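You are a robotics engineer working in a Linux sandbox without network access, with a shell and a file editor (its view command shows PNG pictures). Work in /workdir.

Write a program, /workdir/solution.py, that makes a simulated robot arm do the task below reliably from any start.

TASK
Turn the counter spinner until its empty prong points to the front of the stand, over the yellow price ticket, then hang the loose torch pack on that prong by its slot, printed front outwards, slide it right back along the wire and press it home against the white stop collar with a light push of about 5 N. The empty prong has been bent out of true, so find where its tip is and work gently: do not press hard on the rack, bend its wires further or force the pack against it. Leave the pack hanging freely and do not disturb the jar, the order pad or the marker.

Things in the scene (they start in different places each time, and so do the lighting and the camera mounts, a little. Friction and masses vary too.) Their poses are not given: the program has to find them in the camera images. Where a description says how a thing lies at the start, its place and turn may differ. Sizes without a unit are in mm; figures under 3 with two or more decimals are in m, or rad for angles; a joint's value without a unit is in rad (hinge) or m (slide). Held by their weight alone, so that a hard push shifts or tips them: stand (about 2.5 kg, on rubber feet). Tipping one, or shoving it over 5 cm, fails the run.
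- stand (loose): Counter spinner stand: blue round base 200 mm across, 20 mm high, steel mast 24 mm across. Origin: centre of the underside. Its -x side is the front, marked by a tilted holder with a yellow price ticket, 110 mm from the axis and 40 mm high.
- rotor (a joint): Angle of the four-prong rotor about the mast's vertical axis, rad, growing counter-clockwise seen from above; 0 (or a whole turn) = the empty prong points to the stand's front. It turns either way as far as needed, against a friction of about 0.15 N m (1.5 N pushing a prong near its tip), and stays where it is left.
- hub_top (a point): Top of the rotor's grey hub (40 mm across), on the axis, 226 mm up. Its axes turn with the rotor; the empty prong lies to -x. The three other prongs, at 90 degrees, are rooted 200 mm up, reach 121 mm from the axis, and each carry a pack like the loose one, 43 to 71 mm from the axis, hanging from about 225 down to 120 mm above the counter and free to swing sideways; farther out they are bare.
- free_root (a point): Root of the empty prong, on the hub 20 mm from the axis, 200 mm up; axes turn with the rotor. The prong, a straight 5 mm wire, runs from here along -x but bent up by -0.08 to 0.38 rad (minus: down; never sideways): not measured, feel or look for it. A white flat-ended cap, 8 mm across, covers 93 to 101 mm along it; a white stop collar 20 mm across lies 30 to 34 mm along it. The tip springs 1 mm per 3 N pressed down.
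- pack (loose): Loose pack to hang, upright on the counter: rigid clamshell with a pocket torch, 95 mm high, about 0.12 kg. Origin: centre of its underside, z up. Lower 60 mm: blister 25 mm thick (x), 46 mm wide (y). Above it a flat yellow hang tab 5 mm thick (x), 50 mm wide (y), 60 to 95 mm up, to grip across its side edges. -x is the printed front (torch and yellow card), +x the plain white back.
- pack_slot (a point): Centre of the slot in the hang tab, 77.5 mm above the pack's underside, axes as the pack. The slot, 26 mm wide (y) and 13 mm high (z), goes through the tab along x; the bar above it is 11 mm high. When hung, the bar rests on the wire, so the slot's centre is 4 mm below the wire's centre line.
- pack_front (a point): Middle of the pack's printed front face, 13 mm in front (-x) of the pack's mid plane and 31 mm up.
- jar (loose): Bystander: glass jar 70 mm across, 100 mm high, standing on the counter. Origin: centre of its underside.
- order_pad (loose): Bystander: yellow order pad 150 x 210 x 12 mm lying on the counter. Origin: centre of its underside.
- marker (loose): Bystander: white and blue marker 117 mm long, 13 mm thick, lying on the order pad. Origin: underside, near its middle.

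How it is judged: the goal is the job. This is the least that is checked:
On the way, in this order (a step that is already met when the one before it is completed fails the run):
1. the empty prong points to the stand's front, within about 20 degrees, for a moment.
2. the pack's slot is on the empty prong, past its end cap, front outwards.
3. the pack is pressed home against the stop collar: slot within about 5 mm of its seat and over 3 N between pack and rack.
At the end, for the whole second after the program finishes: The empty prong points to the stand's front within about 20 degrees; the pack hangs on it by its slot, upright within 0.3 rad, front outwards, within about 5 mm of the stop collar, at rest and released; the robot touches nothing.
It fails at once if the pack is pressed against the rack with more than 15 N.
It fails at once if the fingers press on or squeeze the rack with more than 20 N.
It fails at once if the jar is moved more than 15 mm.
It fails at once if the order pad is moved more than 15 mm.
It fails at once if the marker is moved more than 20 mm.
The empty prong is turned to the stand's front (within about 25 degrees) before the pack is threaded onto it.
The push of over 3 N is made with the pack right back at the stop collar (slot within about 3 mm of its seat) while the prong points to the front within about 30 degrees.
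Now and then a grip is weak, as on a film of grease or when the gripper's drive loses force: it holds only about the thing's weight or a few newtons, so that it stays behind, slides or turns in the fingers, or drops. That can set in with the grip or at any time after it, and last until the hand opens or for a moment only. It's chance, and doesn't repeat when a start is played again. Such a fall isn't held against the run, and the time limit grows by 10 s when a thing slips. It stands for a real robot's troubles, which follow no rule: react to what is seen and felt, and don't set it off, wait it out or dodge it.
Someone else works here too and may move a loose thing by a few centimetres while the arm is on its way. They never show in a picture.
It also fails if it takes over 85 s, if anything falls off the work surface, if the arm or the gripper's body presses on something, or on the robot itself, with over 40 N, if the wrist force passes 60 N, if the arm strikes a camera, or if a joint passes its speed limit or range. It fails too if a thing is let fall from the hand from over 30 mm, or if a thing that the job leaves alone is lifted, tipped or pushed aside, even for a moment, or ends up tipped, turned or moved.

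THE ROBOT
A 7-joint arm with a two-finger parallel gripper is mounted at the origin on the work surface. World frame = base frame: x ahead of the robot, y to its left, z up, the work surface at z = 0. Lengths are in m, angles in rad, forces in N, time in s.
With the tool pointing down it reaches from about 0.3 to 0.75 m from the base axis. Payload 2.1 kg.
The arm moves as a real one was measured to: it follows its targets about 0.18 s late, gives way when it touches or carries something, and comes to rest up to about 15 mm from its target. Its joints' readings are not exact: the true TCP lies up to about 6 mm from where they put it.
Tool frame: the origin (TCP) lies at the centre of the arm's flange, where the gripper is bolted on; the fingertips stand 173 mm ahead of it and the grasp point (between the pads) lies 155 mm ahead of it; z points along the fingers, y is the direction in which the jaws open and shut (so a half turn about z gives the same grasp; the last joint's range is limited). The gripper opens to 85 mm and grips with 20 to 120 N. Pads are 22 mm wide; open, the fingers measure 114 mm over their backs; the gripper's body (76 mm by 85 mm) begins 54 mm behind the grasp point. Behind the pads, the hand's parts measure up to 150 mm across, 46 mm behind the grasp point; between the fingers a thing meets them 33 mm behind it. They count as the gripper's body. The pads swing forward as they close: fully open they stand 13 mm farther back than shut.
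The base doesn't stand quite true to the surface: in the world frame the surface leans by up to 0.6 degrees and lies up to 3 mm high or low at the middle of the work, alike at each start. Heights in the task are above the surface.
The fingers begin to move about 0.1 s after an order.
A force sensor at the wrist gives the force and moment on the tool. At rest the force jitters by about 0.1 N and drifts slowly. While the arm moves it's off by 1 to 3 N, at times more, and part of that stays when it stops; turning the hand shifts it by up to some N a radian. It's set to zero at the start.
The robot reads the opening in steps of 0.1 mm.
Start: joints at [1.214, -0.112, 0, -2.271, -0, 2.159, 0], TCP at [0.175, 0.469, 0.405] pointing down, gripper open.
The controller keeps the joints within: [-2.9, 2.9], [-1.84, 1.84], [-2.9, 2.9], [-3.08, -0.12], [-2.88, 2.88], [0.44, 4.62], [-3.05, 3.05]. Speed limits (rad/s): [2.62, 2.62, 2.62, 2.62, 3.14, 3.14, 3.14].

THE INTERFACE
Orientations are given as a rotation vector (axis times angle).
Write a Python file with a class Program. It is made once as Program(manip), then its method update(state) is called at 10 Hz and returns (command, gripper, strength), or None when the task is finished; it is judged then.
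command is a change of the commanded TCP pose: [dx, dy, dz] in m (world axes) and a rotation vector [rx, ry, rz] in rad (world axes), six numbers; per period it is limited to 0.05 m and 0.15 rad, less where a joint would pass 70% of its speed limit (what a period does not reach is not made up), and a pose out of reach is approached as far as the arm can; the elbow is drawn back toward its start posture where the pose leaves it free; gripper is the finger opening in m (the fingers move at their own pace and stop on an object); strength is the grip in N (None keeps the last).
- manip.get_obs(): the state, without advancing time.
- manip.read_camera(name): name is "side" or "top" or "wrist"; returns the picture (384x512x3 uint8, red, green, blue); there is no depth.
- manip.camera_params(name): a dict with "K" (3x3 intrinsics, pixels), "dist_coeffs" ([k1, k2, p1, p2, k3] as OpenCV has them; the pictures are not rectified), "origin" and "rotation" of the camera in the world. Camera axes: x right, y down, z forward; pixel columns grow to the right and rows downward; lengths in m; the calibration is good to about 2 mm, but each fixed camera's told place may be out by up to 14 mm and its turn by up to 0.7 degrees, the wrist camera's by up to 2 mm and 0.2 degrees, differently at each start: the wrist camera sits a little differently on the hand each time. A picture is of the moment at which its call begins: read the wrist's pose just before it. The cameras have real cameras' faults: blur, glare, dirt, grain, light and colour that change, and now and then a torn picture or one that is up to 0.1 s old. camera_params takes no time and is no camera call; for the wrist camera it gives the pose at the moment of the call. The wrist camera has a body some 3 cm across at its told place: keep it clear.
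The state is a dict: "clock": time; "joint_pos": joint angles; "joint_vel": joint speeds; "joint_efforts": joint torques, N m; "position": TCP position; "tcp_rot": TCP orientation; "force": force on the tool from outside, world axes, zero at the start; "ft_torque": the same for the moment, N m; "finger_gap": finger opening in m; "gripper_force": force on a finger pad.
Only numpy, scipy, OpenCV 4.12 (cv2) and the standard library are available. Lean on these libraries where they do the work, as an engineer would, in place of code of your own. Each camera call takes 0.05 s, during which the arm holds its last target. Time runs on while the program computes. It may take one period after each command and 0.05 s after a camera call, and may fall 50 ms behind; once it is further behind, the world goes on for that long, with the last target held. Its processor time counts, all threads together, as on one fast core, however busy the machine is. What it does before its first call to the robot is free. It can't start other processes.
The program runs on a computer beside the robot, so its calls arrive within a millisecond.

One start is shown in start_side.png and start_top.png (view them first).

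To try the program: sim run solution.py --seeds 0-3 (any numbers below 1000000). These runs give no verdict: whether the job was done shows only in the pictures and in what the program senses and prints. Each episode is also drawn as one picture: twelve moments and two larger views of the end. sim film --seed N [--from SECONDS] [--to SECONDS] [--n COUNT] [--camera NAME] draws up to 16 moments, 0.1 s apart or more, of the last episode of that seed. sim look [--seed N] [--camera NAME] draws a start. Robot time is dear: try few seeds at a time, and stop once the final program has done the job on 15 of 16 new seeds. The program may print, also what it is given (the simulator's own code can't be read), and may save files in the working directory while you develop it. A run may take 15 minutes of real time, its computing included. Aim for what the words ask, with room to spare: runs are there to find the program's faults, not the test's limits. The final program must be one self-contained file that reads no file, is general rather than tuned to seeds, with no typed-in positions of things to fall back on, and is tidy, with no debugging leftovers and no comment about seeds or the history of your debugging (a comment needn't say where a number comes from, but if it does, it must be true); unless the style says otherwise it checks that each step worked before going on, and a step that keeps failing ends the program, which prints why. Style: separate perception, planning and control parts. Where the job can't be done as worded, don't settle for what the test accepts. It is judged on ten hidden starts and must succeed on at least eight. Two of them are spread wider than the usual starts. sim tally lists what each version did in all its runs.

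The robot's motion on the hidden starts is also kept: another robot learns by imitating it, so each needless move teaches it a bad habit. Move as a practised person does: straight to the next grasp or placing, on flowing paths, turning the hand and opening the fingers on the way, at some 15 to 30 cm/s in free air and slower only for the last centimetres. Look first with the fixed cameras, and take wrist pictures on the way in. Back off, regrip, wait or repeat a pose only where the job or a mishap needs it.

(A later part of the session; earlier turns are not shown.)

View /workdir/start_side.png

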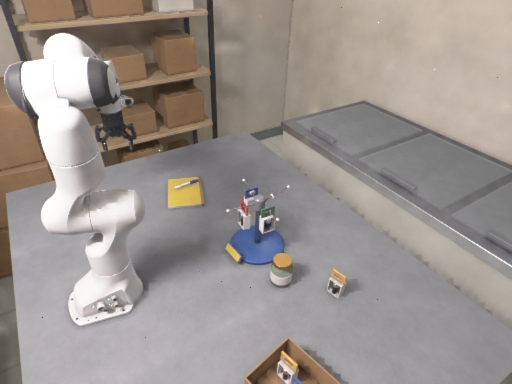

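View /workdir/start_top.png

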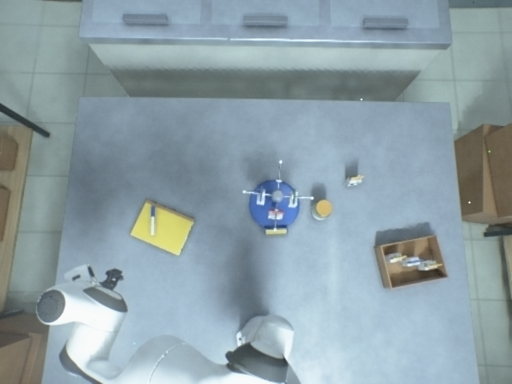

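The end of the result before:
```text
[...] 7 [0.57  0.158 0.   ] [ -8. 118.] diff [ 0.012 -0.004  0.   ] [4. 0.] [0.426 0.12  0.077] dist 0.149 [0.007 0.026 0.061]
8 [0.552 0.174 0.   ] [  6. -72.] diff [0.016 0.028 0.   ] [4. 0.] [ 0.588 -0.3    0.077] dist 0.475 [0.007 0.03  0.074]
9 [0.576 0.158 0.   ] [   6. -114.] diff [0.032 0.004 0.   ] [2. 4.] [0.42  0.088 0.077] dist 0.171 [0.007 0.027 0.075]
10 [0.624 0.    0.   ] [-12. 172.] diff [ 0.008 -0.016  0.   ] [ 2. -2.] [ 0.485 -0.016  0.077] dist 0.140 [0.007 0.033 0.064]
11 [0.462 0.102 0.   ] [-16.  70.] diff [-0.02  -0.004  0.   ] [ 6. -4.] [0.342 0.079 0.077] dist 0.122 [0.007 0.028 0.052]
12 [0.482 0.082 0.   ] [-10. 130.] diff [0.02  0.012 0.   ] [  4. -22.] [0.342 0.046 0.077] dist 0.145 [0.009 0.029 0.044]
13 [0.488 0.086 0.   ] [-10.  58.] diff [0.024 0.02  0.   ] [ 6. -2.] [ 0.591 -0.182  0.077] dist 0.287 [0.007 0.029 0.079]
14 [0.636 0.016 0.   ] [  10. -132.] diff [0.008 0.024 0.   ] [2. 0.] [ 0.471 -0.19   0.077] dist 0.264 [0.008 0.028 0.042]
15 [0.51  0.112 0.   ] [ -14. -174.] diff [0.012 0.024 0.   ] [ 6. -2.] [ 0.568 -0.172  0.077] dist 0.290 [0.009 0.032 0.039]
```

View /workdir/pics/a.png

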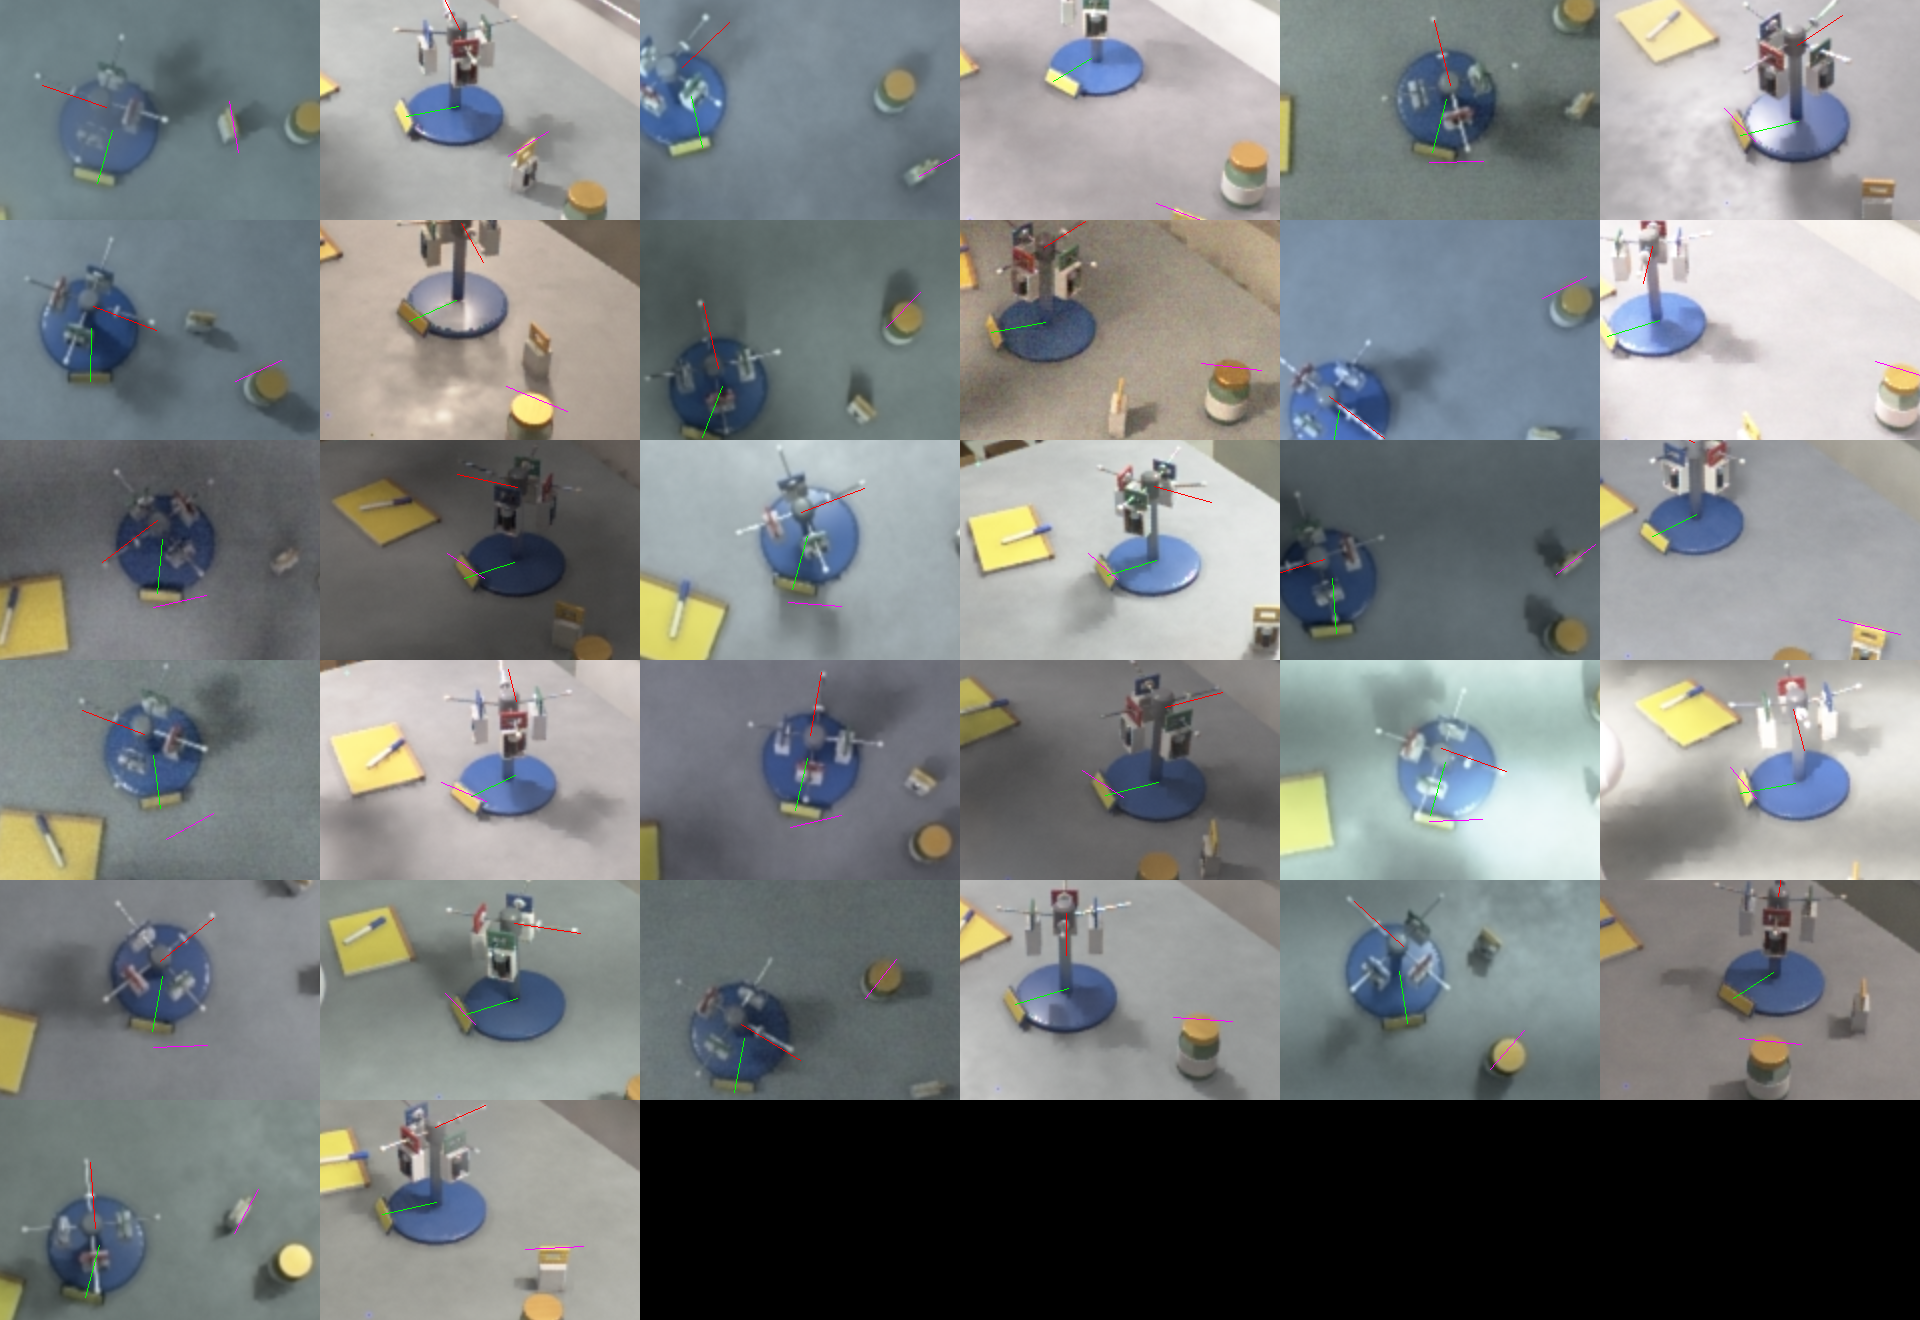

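```bash
cd /workdir; python3 - <<'E'
s=open('p1_perc.py').read()
s=s.replace('''    def sees(self''','''    def ignore_yellow(self, points):
        """Blank the yellow cue within the outline of some points."""
        if ((points - self.eye) @ self.R[:, 2]).min() > 0.02:
            outline = cv2.convexHull(np.round(self.project(points)[0]).astype(np.int32))
            cv2.fillConvexPoly(self.cues[YELLOW], outline, 0.0)

    def sees(self''')
s=s.replace("(0.022, 0.030))","(0.028, 0.036))").replace("0.060), 0.026)","0.060), 0.032)")
a=s.index("def find_stand");b=s.index("# How a pack may rest")
s=s[:a]+'''def find_stand(views):
    """The stand's axis and the yaws of its frame and of the rotor's; None if it is not seen.

    The views are shifted to agree on the axis, which takes up their calibration errors.
    """
    rough = WORK_AREA[sum(match(v, BASE_STENCIL, WORK_AREA) for v in views).argmax()]
    near = rough + lattice(span(0.036, 0.003), span(0.036, 0.003), 0.0)
    found = [(view,) + best_match(view, BASE_STENCIL, near) for view in views]
    found = [(view, place) for view, place, score in found if score > 0.3]
    if not found:
        return None
    centre = np.mean([place for _, place in found], 0)
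    nearby = centre + lattice(span(0.004, 0.004), span(0.004, 0.004), ANGLES)
    ticket = rotor = 0.0
    for view, place in found:
        view.eye = view.eye + centre - place
        ticket = ticket + match(view, TICKET_STENCIL, centre + lattice(0.0, 0.0, ANGLES))
        rotor = rotor + match(view, ROTOR_STENCIL, nearby).reshape(9, -1).max(0)
    if ticket.max() < 0.15:
        return None
    return StandSighting(centre, ANGLES[ticket.argmax()], ANGLES[rotor.argmax()])


LID_STENCIL = [(YELLOW, 1.0, np.vstack([ring(r, 0.098, 10) for r in (0.010, 0.022)])),
               (YELLOW, -1.0, ring(0.052, 0.095, 14))]


def find_jar(views):
    """The jar's axis, or None. Its lid is then ignored in these views."""
    near = lattice(span(0.016, 0.004), span(0.016, 0.004), 0.0)
    best, best_score = None, 0.45
    for spot in yellow_spots(views[0], 0.098):
        places, scores = zip(*(best_match(v, LID_STENCIL, spot + near) for v in views))
        if np.mean(scores) > best_score:
            best, best_score = places, np.mean(scores)
    if best is None:
        return None
    for view, place in zip(views, best):
        ignore_lid(view, place, 0.038)
    return np.mean(best, 0)


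def ignore_lid(view, jar, radius):
    view.ignore_yellow(jar + np.vstack([ring(radius, z, 12) for z in (0.08, 0.102)]))


def ignore_ticket(view, stand):
    holder = lattice((-0.130, -0.095), (-0.055, 0.055), (0.008, 0.055))
    view.ignore_yellow(Frame(turn(stand.front * EZ), stand.centre)(holder))


'''+s[b:]
a=s.index("def find_pack")
s=s[:a]+'''def find_pack(views, rests=(UPRIGHT,)):
    """The loose pack's frame, give or take a half turn about its long axis, or None.

    The first view must be the one from above: there the spare packs show in their carton.
    """
    near = lattice(span(0.012, 0.004), span(0.012, 0.004), ANGLES[::5]).reshape(49, -1, 3)
    best, best_score = None, 0.12
    for rest in rests:
        stencil, tried = pack_stencil(rest), []
        for spot in np.vstack([yellow_spots(v, rest.p[2] + 0.005) for v in views]):
            if any(np.linalg.norm(spot - t) < 0.008 for t in tried):
                continue
            tried.append(spot)
            around = spot + np.vstack([ring(0.05, 0.02, 12), ring(0.075, 0.02, 12)])
            if np.mean(views[0].cue(YELLOW, around) + views[0].cue(RED, around) > 0.35) > 0.4:
                continue
            scores = np.array([match(v, stencil, (spot + near).reshape(-1, 3)) for v in views])
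            scores = scores.reshape(len(views), 49, -1)
            yaw = scores.max(1).sum(0).argmax()
            each = np.maximum(scores[:, :, yaw].max(1), 0.02)
            score = each.prod() ** (1 / len(views))
            if score > best_score:
                place = np.average(spot + near[scores[:, :, yaw].argmax(1), yaw], 0, each)
                best, best_score = place_pack(rest, place), score
    return best


'''
open('p1_perc.py','w').write(s)
s=open('a.py').read()
s=s.replace("p=find_pack(V,s);","j=find_jar(V);[ignore_ticket(v,s) for v in V];p=find_pack(V);").replace("s1,s2=find_stand(V[:1]),find_stand(V[1:])","s1,s2=[find_stand([View(d[c][1],d[c+'_p'])]) for c in ('top','side')]").replace("np.array([t1-t0","'jar %.3f'%np.linalg.norm((p.p-j)[:2]),np.array([t1-t0").replace("(s.centre+p.p)[None]/2","(s.centre+4*p.p)[None]/5")
open('a.py','w').write(s)
E
python3 a.py
```

View /workdir/pics/a.png

```text
0 [0.607 0.12  0.   ] [ -14. -108.] diff [0.026 0.009 0.   ] [-2. -4.] [ 0.6   -0.112  0.077] dist 0.232 jar 0.152 [0.012 0.036 0.029]
1 [0.669 0.158 0.   ] [ 10. 134.] diff [-0.002  0.043  0.   ] [-2.  8.] [ 0.494 -0.305  0.077] dist 0.496 jar 0.165 [0.01  0.031 0.014]
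2 [0.478 0.017 0.   ] [ -12. -166.] diff [0.003 0.    0.   ] [2. 2.] [ 0.469 -0.236  0.077] dist 0.254 jar 0.185 [0.006 0.03  0.066]
3 [0.601 0.034 0.   ] [ 2. 70.] diff [0.003 0.008 0.   ] [ 0. -2.] [ 0.616 -0.178  0.077] dist 0.213 jar 0.184 [0.006 0.032 0.019]
4 [0.506 0.109 0.   ] [ -14. -164.] diff [0.009 0.017 0.   ] [ 2. -4.] [ 0.48  -0.169  0.077] dist 0.279 jar 0.189 [0.006 0.029 0.047]
5 [0.461 0.194 0.   ] [-8. 54.] diff [ 0.003 -0.003  0.   ] [0. 4.] [ 0.402 -0.199  0.077] dist 0.398 jar 0.267 [0.006 0.03  0.035]
6 [0.558 0.112 0.   ] [ -4. -50.] diff [-0.015 -0.011  0.   ] [0. 4.] [ 0.521 -0.115  0.077] dist 0.231 jar 0.113 [0.007 0.033 0.042]
7 [0.57  0.157 0.   ] [ -8. 118.] diff [ 0.008 -0.006  0.   ] [0. 0.] [ 0.61  -0.151  0.077] dist 0.310 jar 0.224 [0.006 0.032 0.033]
8 [0.551 0.174 0.   ] [  8. -72.] diff [0.011 0.023 0.   ] [0. 0.] [ 0.593 -0.295  0.077] dist 0.471 jar 0.156 [0.006 0.03  0.029]
9 [0.572 0.157 0.   ] [   8. -116.] diff [0.034 0.003 0.   ] [0. 2.] [ 0.528 -0.294  0.077] dist 0.453 jar 0.094 [0.008 0.037 0.038]
10 [ 0.623 -0.002  0.   ] [-12. 172.] diff [ 0.006 -0.015  0.   ] [0. 0.] [ 0.582 -0.214  0.077] dist 0.217 jar 0.131 [0.007 0.04  0.025]
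11 [0.463 0.103 0.   ] [-14.  72.] diff [-0.02  -0.003  0.   ] [ 2. -4.] [ 0.394 -0.205  0.077] dist 0.315 jar 0.194 [0.008 0.038 0.024]
12 [0.483 0.082 0.   ] [-10. 130.] diff [0.017 0.009 0.   ] [0. 0.] [ 0.678 -0.181  0.077] dist 0.327 jar 0.218 [0.007 0.037 0.038]
13 [0.489 0.086 0.   ] [-8. 58.] diff [0.026 0.02  0.   ] [ 2. -2.] [ 0.372 -0.267  0.077] dist 0.372 jar 0.223 [0.008 0.041 0.051]
14 [0.635 0.015 0.   ] [  10. -132.] diff [0.009 0.023 0.   ] [0. 0.] [ 0.69  -0.164  0.077] dist 0.187 jar 0.235 [0.008 0.036 0.022]
15 [0.509 0.111 0.   ] [ -14. -174.] diff [0.014 0.023 0.   ] [2. 0.] [ 0.574 -0.163  0.077] dist 0.281 jar 0.146 [0.007 0.038 0.029]
```

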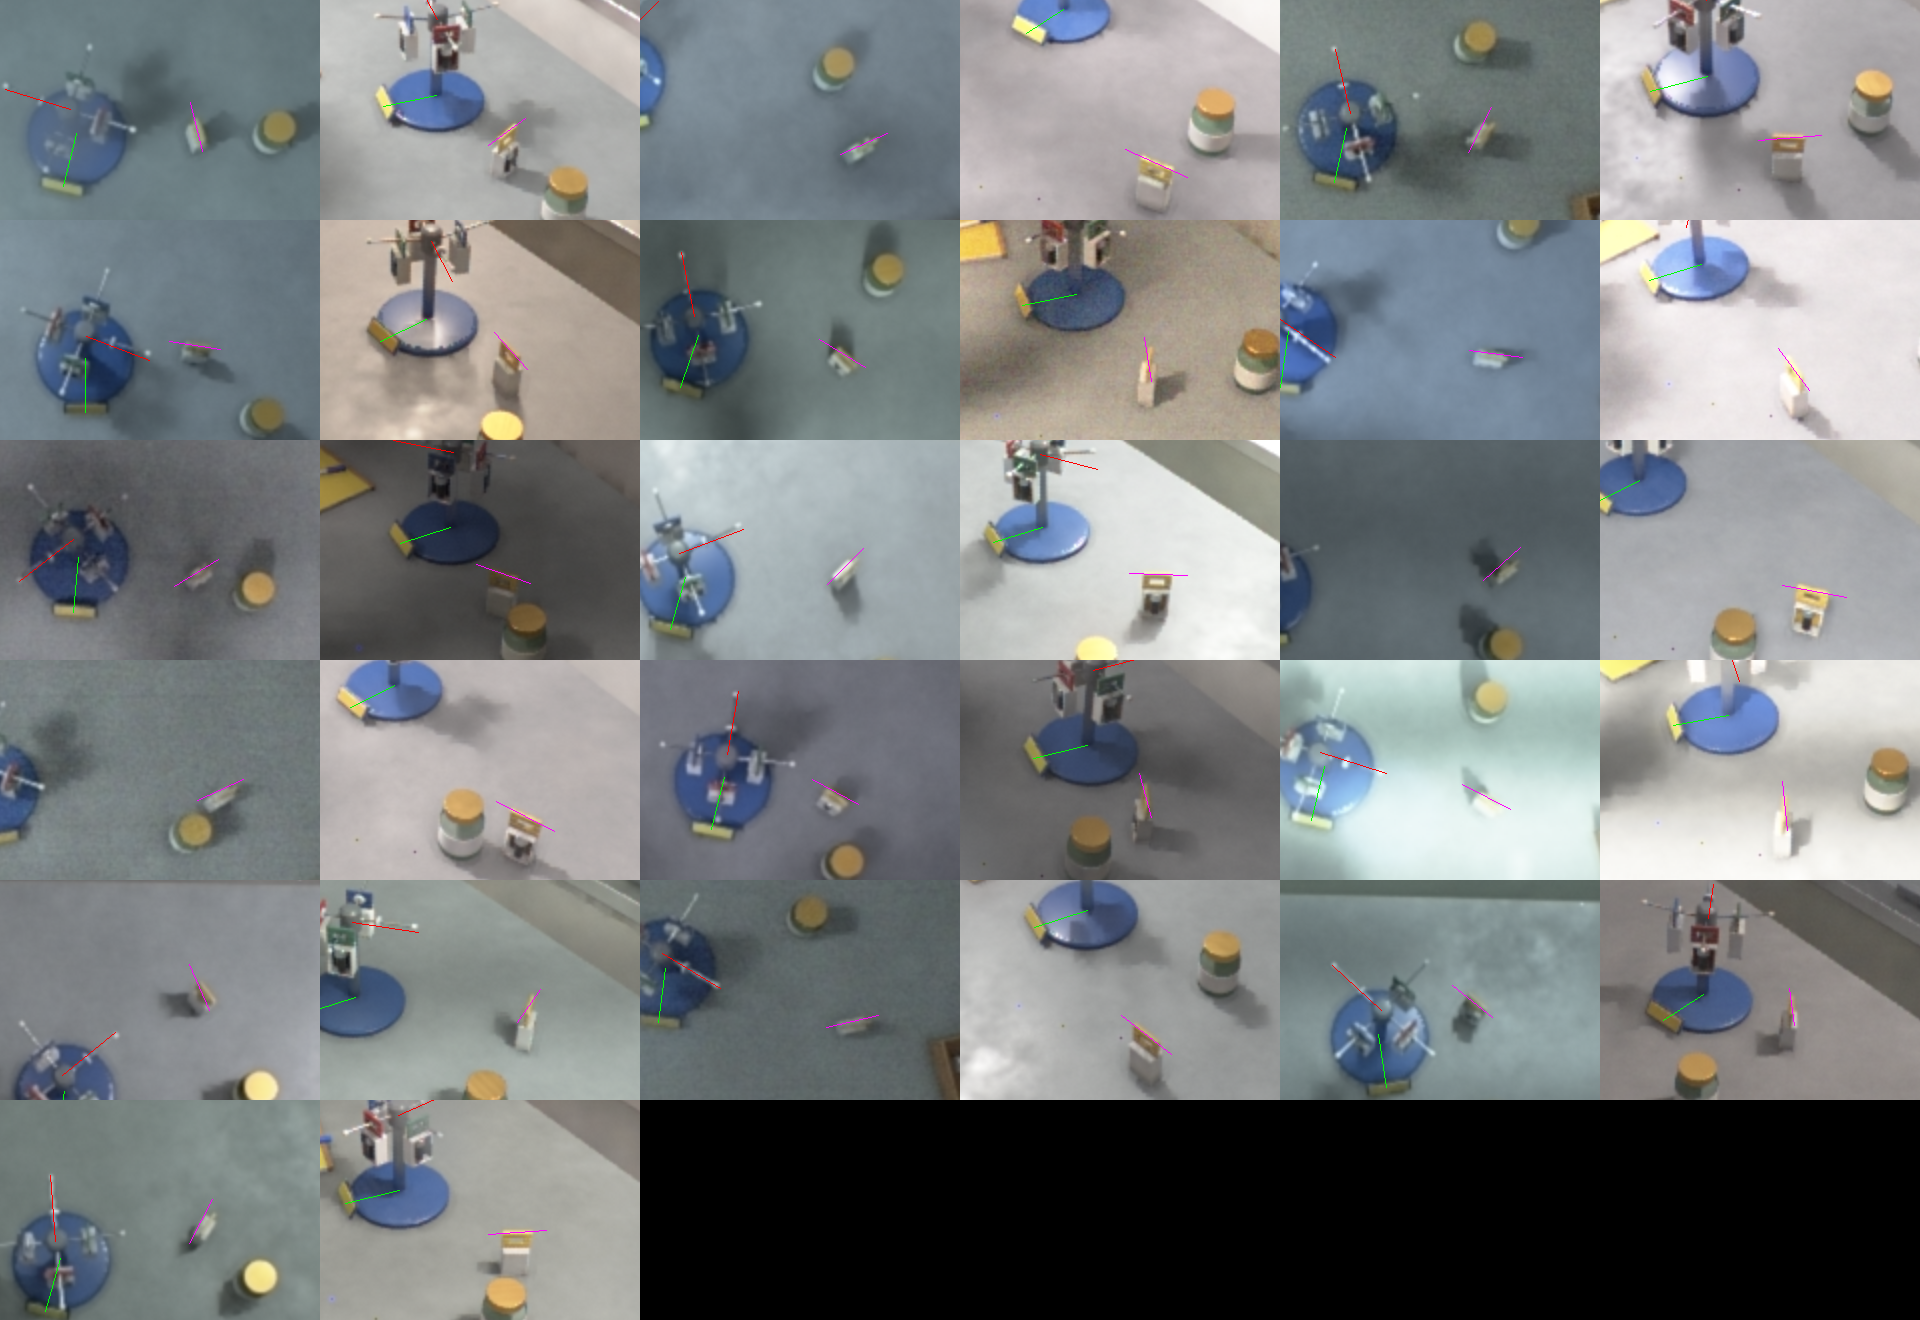

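```bash
cd /workdir; cat > p2_fit.py <<'E'
# ======================================================================================
# Perception: exact poses from edges
# ======================================================================================
# A model turns a state vector into an outline: the points of its visible edges, their
# tangents, and the derivatives of the points with respect to the state.

def line_edge(a, b, step):
    count = max(2, round(np.linalg.norm(b - a) / step))
    share = (np.arange(count)[:, None] + 0.5) / count
    return a + share * (b - a), np.tile(unit(b - a), (count, 1))


def rod_edges(a, b, radius, eye, step, ends=False):
    """The silhouette of a cylinder: its two sides and, if asked for, its ends."""
    axis = unit(b - a)
    side = unit(np.cross(axis, eye - a))
    facing = np.cross(side, axis)
    edges = [line_edge(a + s * radius * side, b + s * radius * side, step) for s in (-1, 1)]
    if ends:
        t = np.linspace(0.3, np.pi - 0.3, 8)[:, None]
        for end, outward in ((a, -axis), (b, axis)):
            bulge = -facing if outward @ (eye - end) > 0 else facing
            edges.append((end + radius * (np.cos(t) * side + np.sin(t) * bulge),
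                          np.cos(t) * bulge - np.sin(t) * side))
    return edges


def box_edges(box, eye, step, hole=False):
    """The edges of a box that border a face turned to the eye; for a hole, its two rims."""
    corners, edges = np.array(box), []
    faces = np.array([eye < corners[0], eye > corners[1]])
    for along in range(3):
        i, j = (along + 1) % 3, (along + 2) % 3
        for m, n in ((0, 0), (0, 1), (1, 0), (1, 1)):
            if (along > 0) if hole else (faces[m, i] or faces[n, j]):
                ends = corners.copy()
                ends[:, i], ends[:, j] = corners[m, i], corners[n, j]
                edges.append(line_edge(*ends, step))
    return edges


def stack(edges):
    return [np.vstack(part) for part in zip(*edges)]


def rigid_derivatives(points, pivot, axes):
    """How points move under shifts along, and turns about, the rows of axes."""
    shifts = np.broadcast_to(axes, (len(points), 3, 3))
    return np.concatenate([shifts, np.cross(axes, (points - pivot)[:, None])], 1)


class Rack:
    """State: the axis point at prong height (3), lean (2), the rotor's yaw, the bend."""

    YAW, BEND = 5, 6

    def __init__(self, state):
        self.centre, self.yaw, self.bend = state[:3], state[self.YAW], state[self.BEND]
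        self.frame = Frame(turn([state[3], state[4], 0]) @ turn(self.yaw * EZ), self.centre)
        # The empty prong's frame: at its root, with the wire along -x.
        self.prong = self.frame @ Frame(turn(self.bend * EY), -HUB_RADIUS * EX)

    def outline(self, view, solids=()):
        loaded = [self.frame @ Frame(R, -HUB_RADIUS * R[:, 0])
                  for R in (turn(k * np.pi / 2 * EZ) for k in (1, 2, 3))]
        solids = list(solids) + [(self.frame, ((-0.018, -0.018, -0.015), (0.018, 0.018, 0.026)))]
        solids += [(f, ((-SEAT - 0.003, -0.026, -0.03), (-SEAT + 0.003, 0.026, 0.015)))
                   for f in loaded]
        edges, on_empty = [], []
        for prong in [self.prong] + loaded:
            def at(length):
                return prong(-length * EX)
            step = 0.003 if prong is self.prong else 0.005
            parts = (rod_edges(at(0.007), at(COLLAR_BACK - 0.003), WIRE_RADIUS, view.eye, step)
                     + rod_edges(at(0.040), at(CAP_START - 0.002), WIRE_RADIUS, view.eye, step)
                     + rod_edges(at(CAP_START), at(PRONG_LENGTH), 0.004, view.eye, 0.002, True))
            if prong is self.prong:
                parts += rod_edges(at(COLLAR_BACK), at(COLLAR_FACE), 0.010, view.eye, 0.002, True)
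                solids.append((prong, ((-0.0325, -0.007, -0.007), (-0.0315, 0.007, 0.007))))
            edges += parts
            on_empty += [prong is self.prong] * sum(len(p) for p, _ in parts)
        points, tangents = stack(edges)
        bending = np.cross(self.prong.R[:, 1], points - self.prong.p) * np.array(on_empty)[:, None]
        slopes = np.concatenate([rigid_derivatives(points, self.centre, np.eye(3)),
                                 bending[:, None]], 1)
        seen = view.sees(points, solids)
        return points[seen], tangents[seen], slopes[seen]


class Pack:
    """State: the slot's centre (3) and a turn away from a given attitude (3), in a parent frame."""

    def __init__(self, state, attitude, parent=Frame(np.eye(3), np.zeros(3))):
        self.local = Frame(turn(state[3:]) @ attitude, state[:3])
        self.parent, self.frame = parent, parent @ self.local

    def outline(self, view, solids=()):
        eye = self.frame.inv()(view.eye)
        points, tangents = stack(box_edges(TAB, eye, 0.003) + box_edges(SLOT, eye, 0.002, True)
                                 + box_edges(BLISTER, eye, 0.007))
        points, tangents = self.frame(points), tangents @ self.frame.R.T
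        seen = view.sees(points, list(solids) + pack_solids(self.frame))
        slopes = rigid_derivatives(points, self.frame.p, self.parent.R.T)
        return points[seen], tangents[seen], slopes[seen]


def edge_profiles(view, outline, reach):
    """Edge strength (0..1) and sub-pixel edge offsets along each point's normal.

    Also returns how many pixels each point moves along that normal per unit of the state.
    """
    points, tangents, slopes = outline
    pixels = view.project(points)[0]
    along = unit(view.project(points + 1e-4 * tangents)[0] - pixels)
    normals = along[:, ::-1] * [1, -1]
    moved = view.project(points[:, None] + 1e-4 * slopes)[0] - pixels[:, None]
    gains = np.einsum("nkd,nd->nk", moved, normals) / 1e-4
    offsets = np.arange(-reach - 1.5, reach + 2)
    taps = pixels[:, None] + offsets[:, None] * normals[:, None]
    colours = sum(view.at(view.rgb, taps + s * along[:, None]) for s in (-1, 0, 1)) / 3
    change = np.linalg.norm(np.diff(colours, axis=1), axis=2)
    before, here, after = change[:, :-2], change[:, 1:-1], change[:, 2:]
    peak = (here >= before) & (here > after)
    floor = 2.5 * view.grain + 0.02 * view.grey.mean() + 1.0
    strength = peak * here ** 2 / (here ** 2 + floor ** 2)
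    nudge = peak * 0.5 * (before - after) / np.minimum(before - 2 * here + after, -1e-6)
    return strength.astype(np.float32), np.arange(-reach, reach + 1) + nudge, gains


def snap(profiles, step, pull, stiffness, widths):
    """Least-squares steps towards the nearest edges, with narrowing capture widths."""
    strength, offsets, gains = profiles
    for width in widths:
        miss = offsets - (gains @ step)[:, None]
        weight = strength * np.exp(-0.5 * (miss / width) ** 2)
        weight /= weight.sum(1, keepdims=True) + 0.15
        share = weight.sum(1)
        information = (gains.T * share) @ gains
        gradient = gains.T @ (weight * offsets).sum(1)
        step = np.linalg.solve(information + stiffness, gradient + stiffness @ pull)
    miss = offsets - (gains @ step)[:, None]
    support = (strength * np.exp(-0.5 * (miss / 0.8) ** 2)).max(1)
    return step, information, support


Fix = namedtuple("Fix", "state information support count")
DRAWS = np.random.default_rng(0).standard_normal((1200, 7)) * np.linspace(0.3, 1.3, 1200)[:, None]


def fit_edges(view, model, guess, covariance, solids=()):
    """Fit a model near a guess: a random search over the likely states, then least squares."""
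    outline = model(guess).outline(view, solids)
    if len(outline[0]) < 30:
        return None
    reach = 26
    profiles = strength, _, gains = edge_profiles(view, outline, reach)
    draws = DRAWS[:, :len(guess)]
    steps = draws @ np.linalg.cholesky(covariance).T
    blurred = cv2.GaussianBlur(cv2.dilate(strength, np.ones((1, 3))), (7, 1), 1.2)[::2]
    blurred[:, [0, -1]] = 0.1
    columns = np.clip(np.rint(steps @ gains[::2].T).astype(int) + reach, 0, 2 * reach)
    scores = blurred[np.arange(len(blurred)), columns].mean(1) - 0.002 * (draws ** 2).sum(1)
    stiffness = np.linalg.inv(covariance)
    tries = [snap(profiles, steps[k], 0 * guess, stiffness, (2.0, 1.5, 1.2, 1.0, 0.8))
             for k in np.argsort(-scores)[:8]]
    state = guess + max(tries, key=lambda t: t[2].mean() - 0.003 * t[0] @ stiffness @ t[0])[0]
    outline = model(state).outline(view, solids)
    if len(outline[0]) < 30:
        return None
    step, information, support = snap(edge_profiles(view, outline, 5), 0 * guess, guess - state,
                                      stiffness, (1.5, 1.0, 0.8, 0.7, 0.7))
    return Fix(state + step, information, support.mean(), len(support))


E
cat > dbg.py <<'E'
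import pickle,time,glob,sys
exec(open('p0_head.py').read()+open('p1_perc.py').read()+open('p2_fit.py').read())
np.set_printoptions(precision=3,suppress=True,linewidth=200)
def draw(im,v,o,col=(0,0,255),f=2):
    for u in v.project(o[0])[0]: cv2.circle(im,tuple(np.rint((u*f+(f-1)/2)*16).astype(int)),14,col,-1,cv2.LINE_AA,4)
def sheet(T,n,path='pics/a.png'):
    T=list(T)+[T[0]*0]*(-len(T)%n); cv2.imwrite(path,np.vstack([np.hstack(T[j:j+n]) for j in range(0,len(T),n)]))
E
cat > a.py <<'E'
exec(open('dbg.py').read())
log,pics=pickle.load(open('data/ex.pkl','rb'))
T=[]
for i,(o,p,im) in enumerate(pics):
    tool=Frame(turn(o['tcp_rot']),o['position'])
    t0=time.process_time()
    v=View(im,p,hand_solids(tool,o['finger_gap']))
    pl,sc=best_match(v,BASE_STENCIL,np.array([.607,.12,0])+lattice(span(.06,.004),span(.06,.004),0))
    t1=time.process_time()
    f=fit_edges(v,Rack,np.array([.615,.122,.2,0,0,np.radians(-108),.15]),np.diag(np.array([.005,.005,.003,.004,.004,.05,.13])**2))
    t2=time.process_time()
    big=cv2.resize(im[:,:,::-1],None,fx=2,fy=2)
    if f: print(i,pl*1000,round(sc,2),f.state*1000,round(f.support,2),f.count,np.array([t1-t0,t2-t1]));draw(big,v,Rack(f.state).outline(v))
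    if i>=13:
        pl,sc=best_match(v,pack_stencil(UPRIGHT),np.array([.6,-.112,0])+lattice(span(.03,.005),span(.03,.005),ANGLES[::5]))
        fr=place_pack(UPRIGHT,pl);m=lambda x:Pack(x,fr.R)
        f=fit_edges(v,m,np.r_[fr.p,0,0,0],np.diag(np.array([.004,.004,.003,.01,.01,.12])**2))
        if f: print('   pack',pl,round(sc,2),f.state[:3]*1000,f.state[3:]+[0,0,pl[2]%np.pi],round(f.support,2),f.count);draw(big,v,m(f.state).outline(v),(255,0,255))
    if i in (12,13,14,16,17,19): 
        g=np.array([[x,y] for x in range(0,512,6) for y in range(200,384,6)],float); r=np.c_[cv2.undistortPoints(g[:,None],v.K,v.dist)[:,0],np.ones(len(g))]@v.R.T
        for u in g[~v.sees(v.eye+.3*r)]: cv2.circle(big,tuple((u*2).astype(int)),1,(0,255,0))
        T.append(big)
sheet(T,2)
E
python3 a.py
```

View /workdir/pics/a.png

```text
9 [619. 124.   0.] 0.71 [  617.131   123.62    202.417     0.189    -0.153 -1905.976   333.732] 0.5 71 [0.006 0.01 ]
10 [619. 120.   0.] 0.76 [  611.396   117.683   201.963     0.078    -1.078 -1941.312   294.432] 0.42 97 [0.006 0.01 ]
11 [619. 124.   0.] 0.82 [  613.6     121.7     203.768    -1.548    -0.195 -1897.232   315.045] 0.46 111 [0.006 0.01 ]
12 [615. 124.   0.] 0.83 [  618.524   119.457   195.928     1.366     1.147 -1882.487   343.899] 0.53 133 [0.006 0.013]
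13 [615. 124.   0.] 0.51 [  619.114   126.427   195.835     1.165    -0.25  -1892.951   339.764] 0.44 197 [0.014 0.031]
   pack [ 0.605 -0.117 -1.361] 0.69 [ 603.004 -117.733   81.178] [-0.01 -0.    1.81] 0.55 176
14 [615. 124.   0.] 0.56 [  615.234   123.428   199.847    -2.056     0.504 -1911.705   209.781] 0.51 163 [0.024 0.035]
   pack [ 0.625 -0.087 -3.107] 0.01 [623.932 -86.48   77.248] [-0.005  0.012  0.207] 0.45 91
15 [615. 124.   0.] 0.45 [  617.526   131.244   197.675    -0.222     0.942 -1905.805   154.832] 0.52 151 [0.019 0.023]
   pack [ 0.6   -0.117  1.78 ] 0.8 [ 602.662 -115.955   82.245] [-0.012 -0.007  1.824] 0.69 191
16 [615. 120.   0.] 0.64 [  617.732   127.553   200.856    -1.322     0.145 -1895.497   150.   ] 0.6 60 [0.01  0.016]
   pack [ 0.61  -0.117 -1.361] 0.62 [ 604.066 -117.68    79.684] [-0.002 -0.012  1.861] 0.59 180
   pack [ 0.605 -0.117  1.955] 0.62 [ 603.529 -115.647   81.869] [-0.008 -0.006  1.858] 0.64 188
   pack [ 0.595 -0.117 -1.012] 0.07 [ 603.732 -117.721   79.371] [0.    0.    1.813] 0.19 187
   pack [ 0.6   -0.117  1.955] 0.49 [ 601.838 -116.605   81.801] [-0.004 -0.     1.829] 0.65 174
   pack [ 0.605 -0.117  1.955] 0.74 [ 606.262 -119.542   79.149] [-0.006  0.002  1.857] 0.69 58
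```

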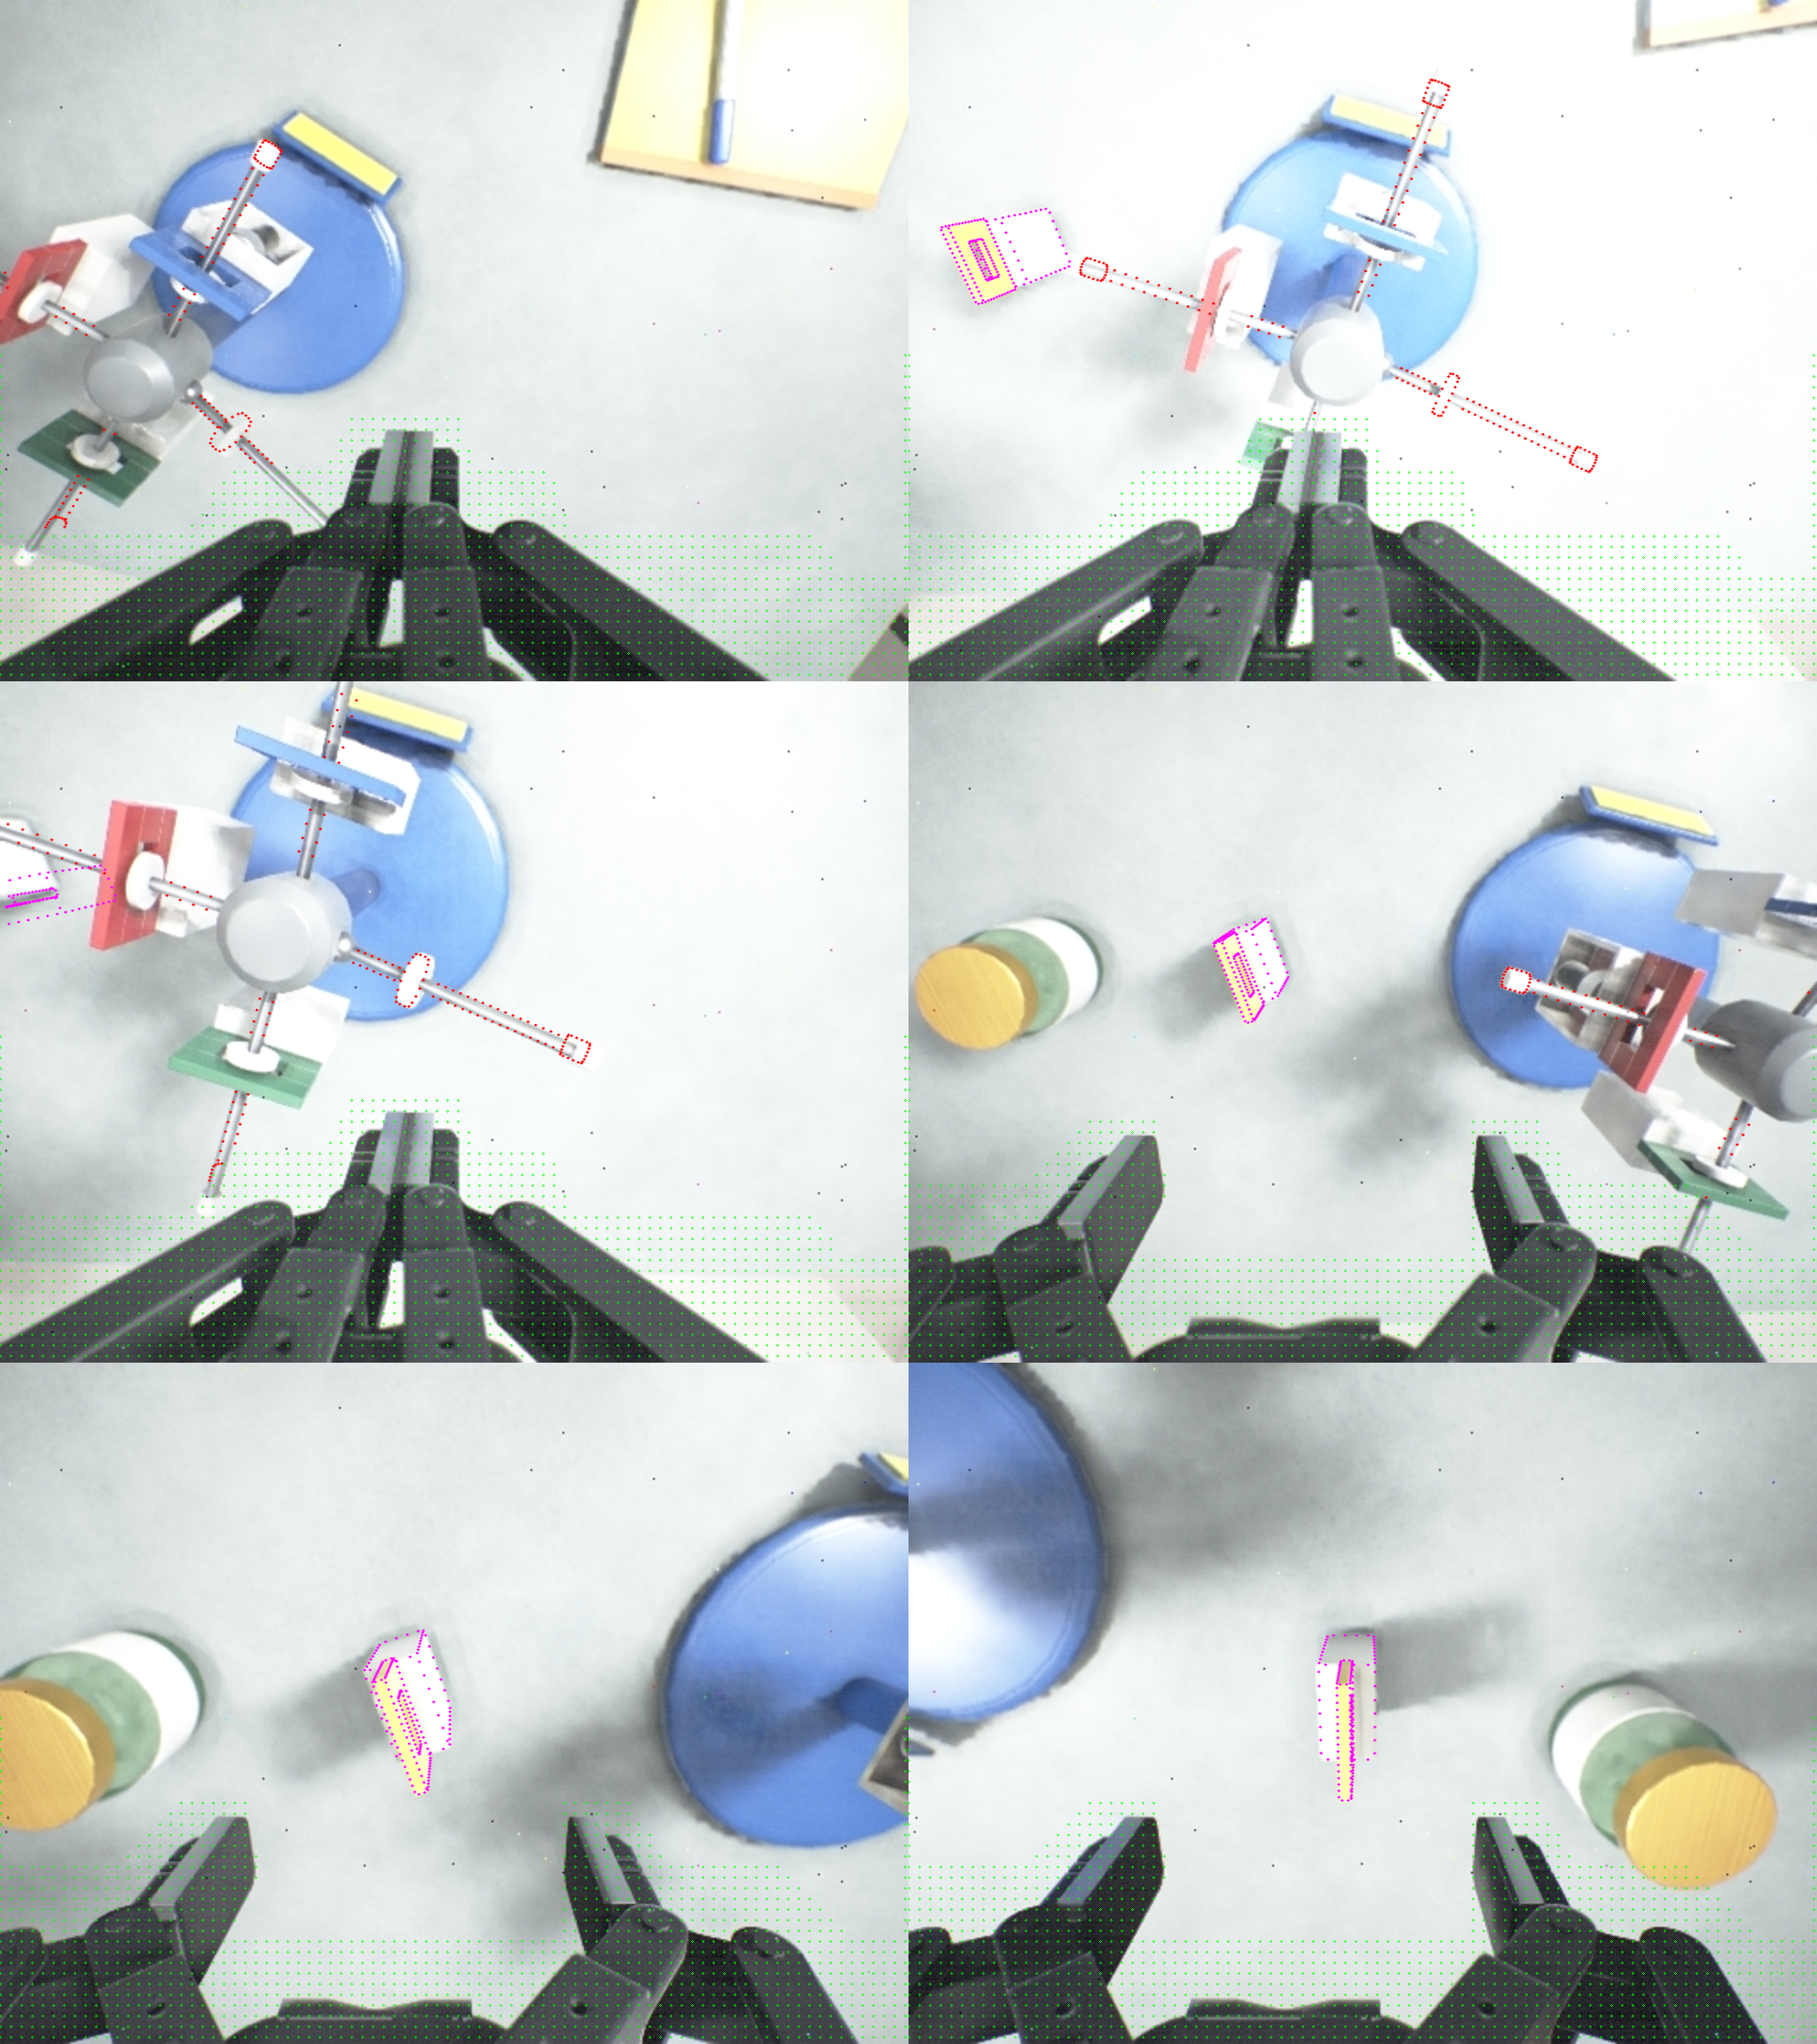

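```bash
cd /workdir; cat > a.py <<'E'
from util import *
log,pics=pickle.load(open('data/ex.pkl','rb'))
def tri(obs):
    A=np.zeros((3,3));b=np.zeros(3);L=[]
    for i,uv in obs:
        p=pics[i][1];r=ray(p,uv)[0];r/=np.linalg.norm(r);M=np.eye(3)-np.outer(r,r);A+=M;b+=M@p['origin'];L.append((M,p['origin']))
    x=np.linalg.solve(A,b);return x*1000,np.array([np.linalg.norm(M@(x-o))*1000 for M,o in L])
z=lambda x,y,x0,y0:(x0+(x+.5)/3.5-.5,y0+(y+.5)/3.5-.5)
print('green',tri([(12,(12.4,313.4)),(14,(117.2,294.8)),(15,(296,284))]))
print('red',tri([(15,(172,64)),(16,z(302,1088-672,256,50))]))
print('blue',tri([(12,z(523,132,0,50)),(13,(297,45))]))
print('hub',tri([(12,z(243,588,0,50)),(14,z(1112-896,343,90,50)),(15,z(1270-896,1118-672,256,0))]))
print('root',tri([(12,z(378,600,0,50)),(14,z(1262-896,345,90,50))]))
print('collar',tri([(14,z(1402-896,415,90,50)),(15,z(1504-896,1202-672,256,0)),(12,(131,245))]))
print('cap',tri([(14,z(1738-896,565,90,50)),(13,(376,256))]))
E
python3 a.py
```

```text
green (array([721.413 ,  88.9953, 224.3126]), array([0.9935, 1.188 , 0.7528]))
red (array([577.1261,  14.514 , 211.0162]), array([1.1286, 1.1286]))
blue (array([505.4681, 161.1003, 217.0548]), array([0.0162, 0.0162]))
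hub (array([614.485 , 125.4147, 225.8247]), array([0.4956, 0.9323, 0.6204]))
root (array([618.7379, 147.2764, 208.3991]), array([0.4945, 0.4945]))
collar (array([630.2847, 172.3291, 215.0378]), array([1.5896, 0.7549, 1.6409]))
cap (array([661.7231, 237.6417, 210.5624]), array([1.6029, 1.6029]))
```

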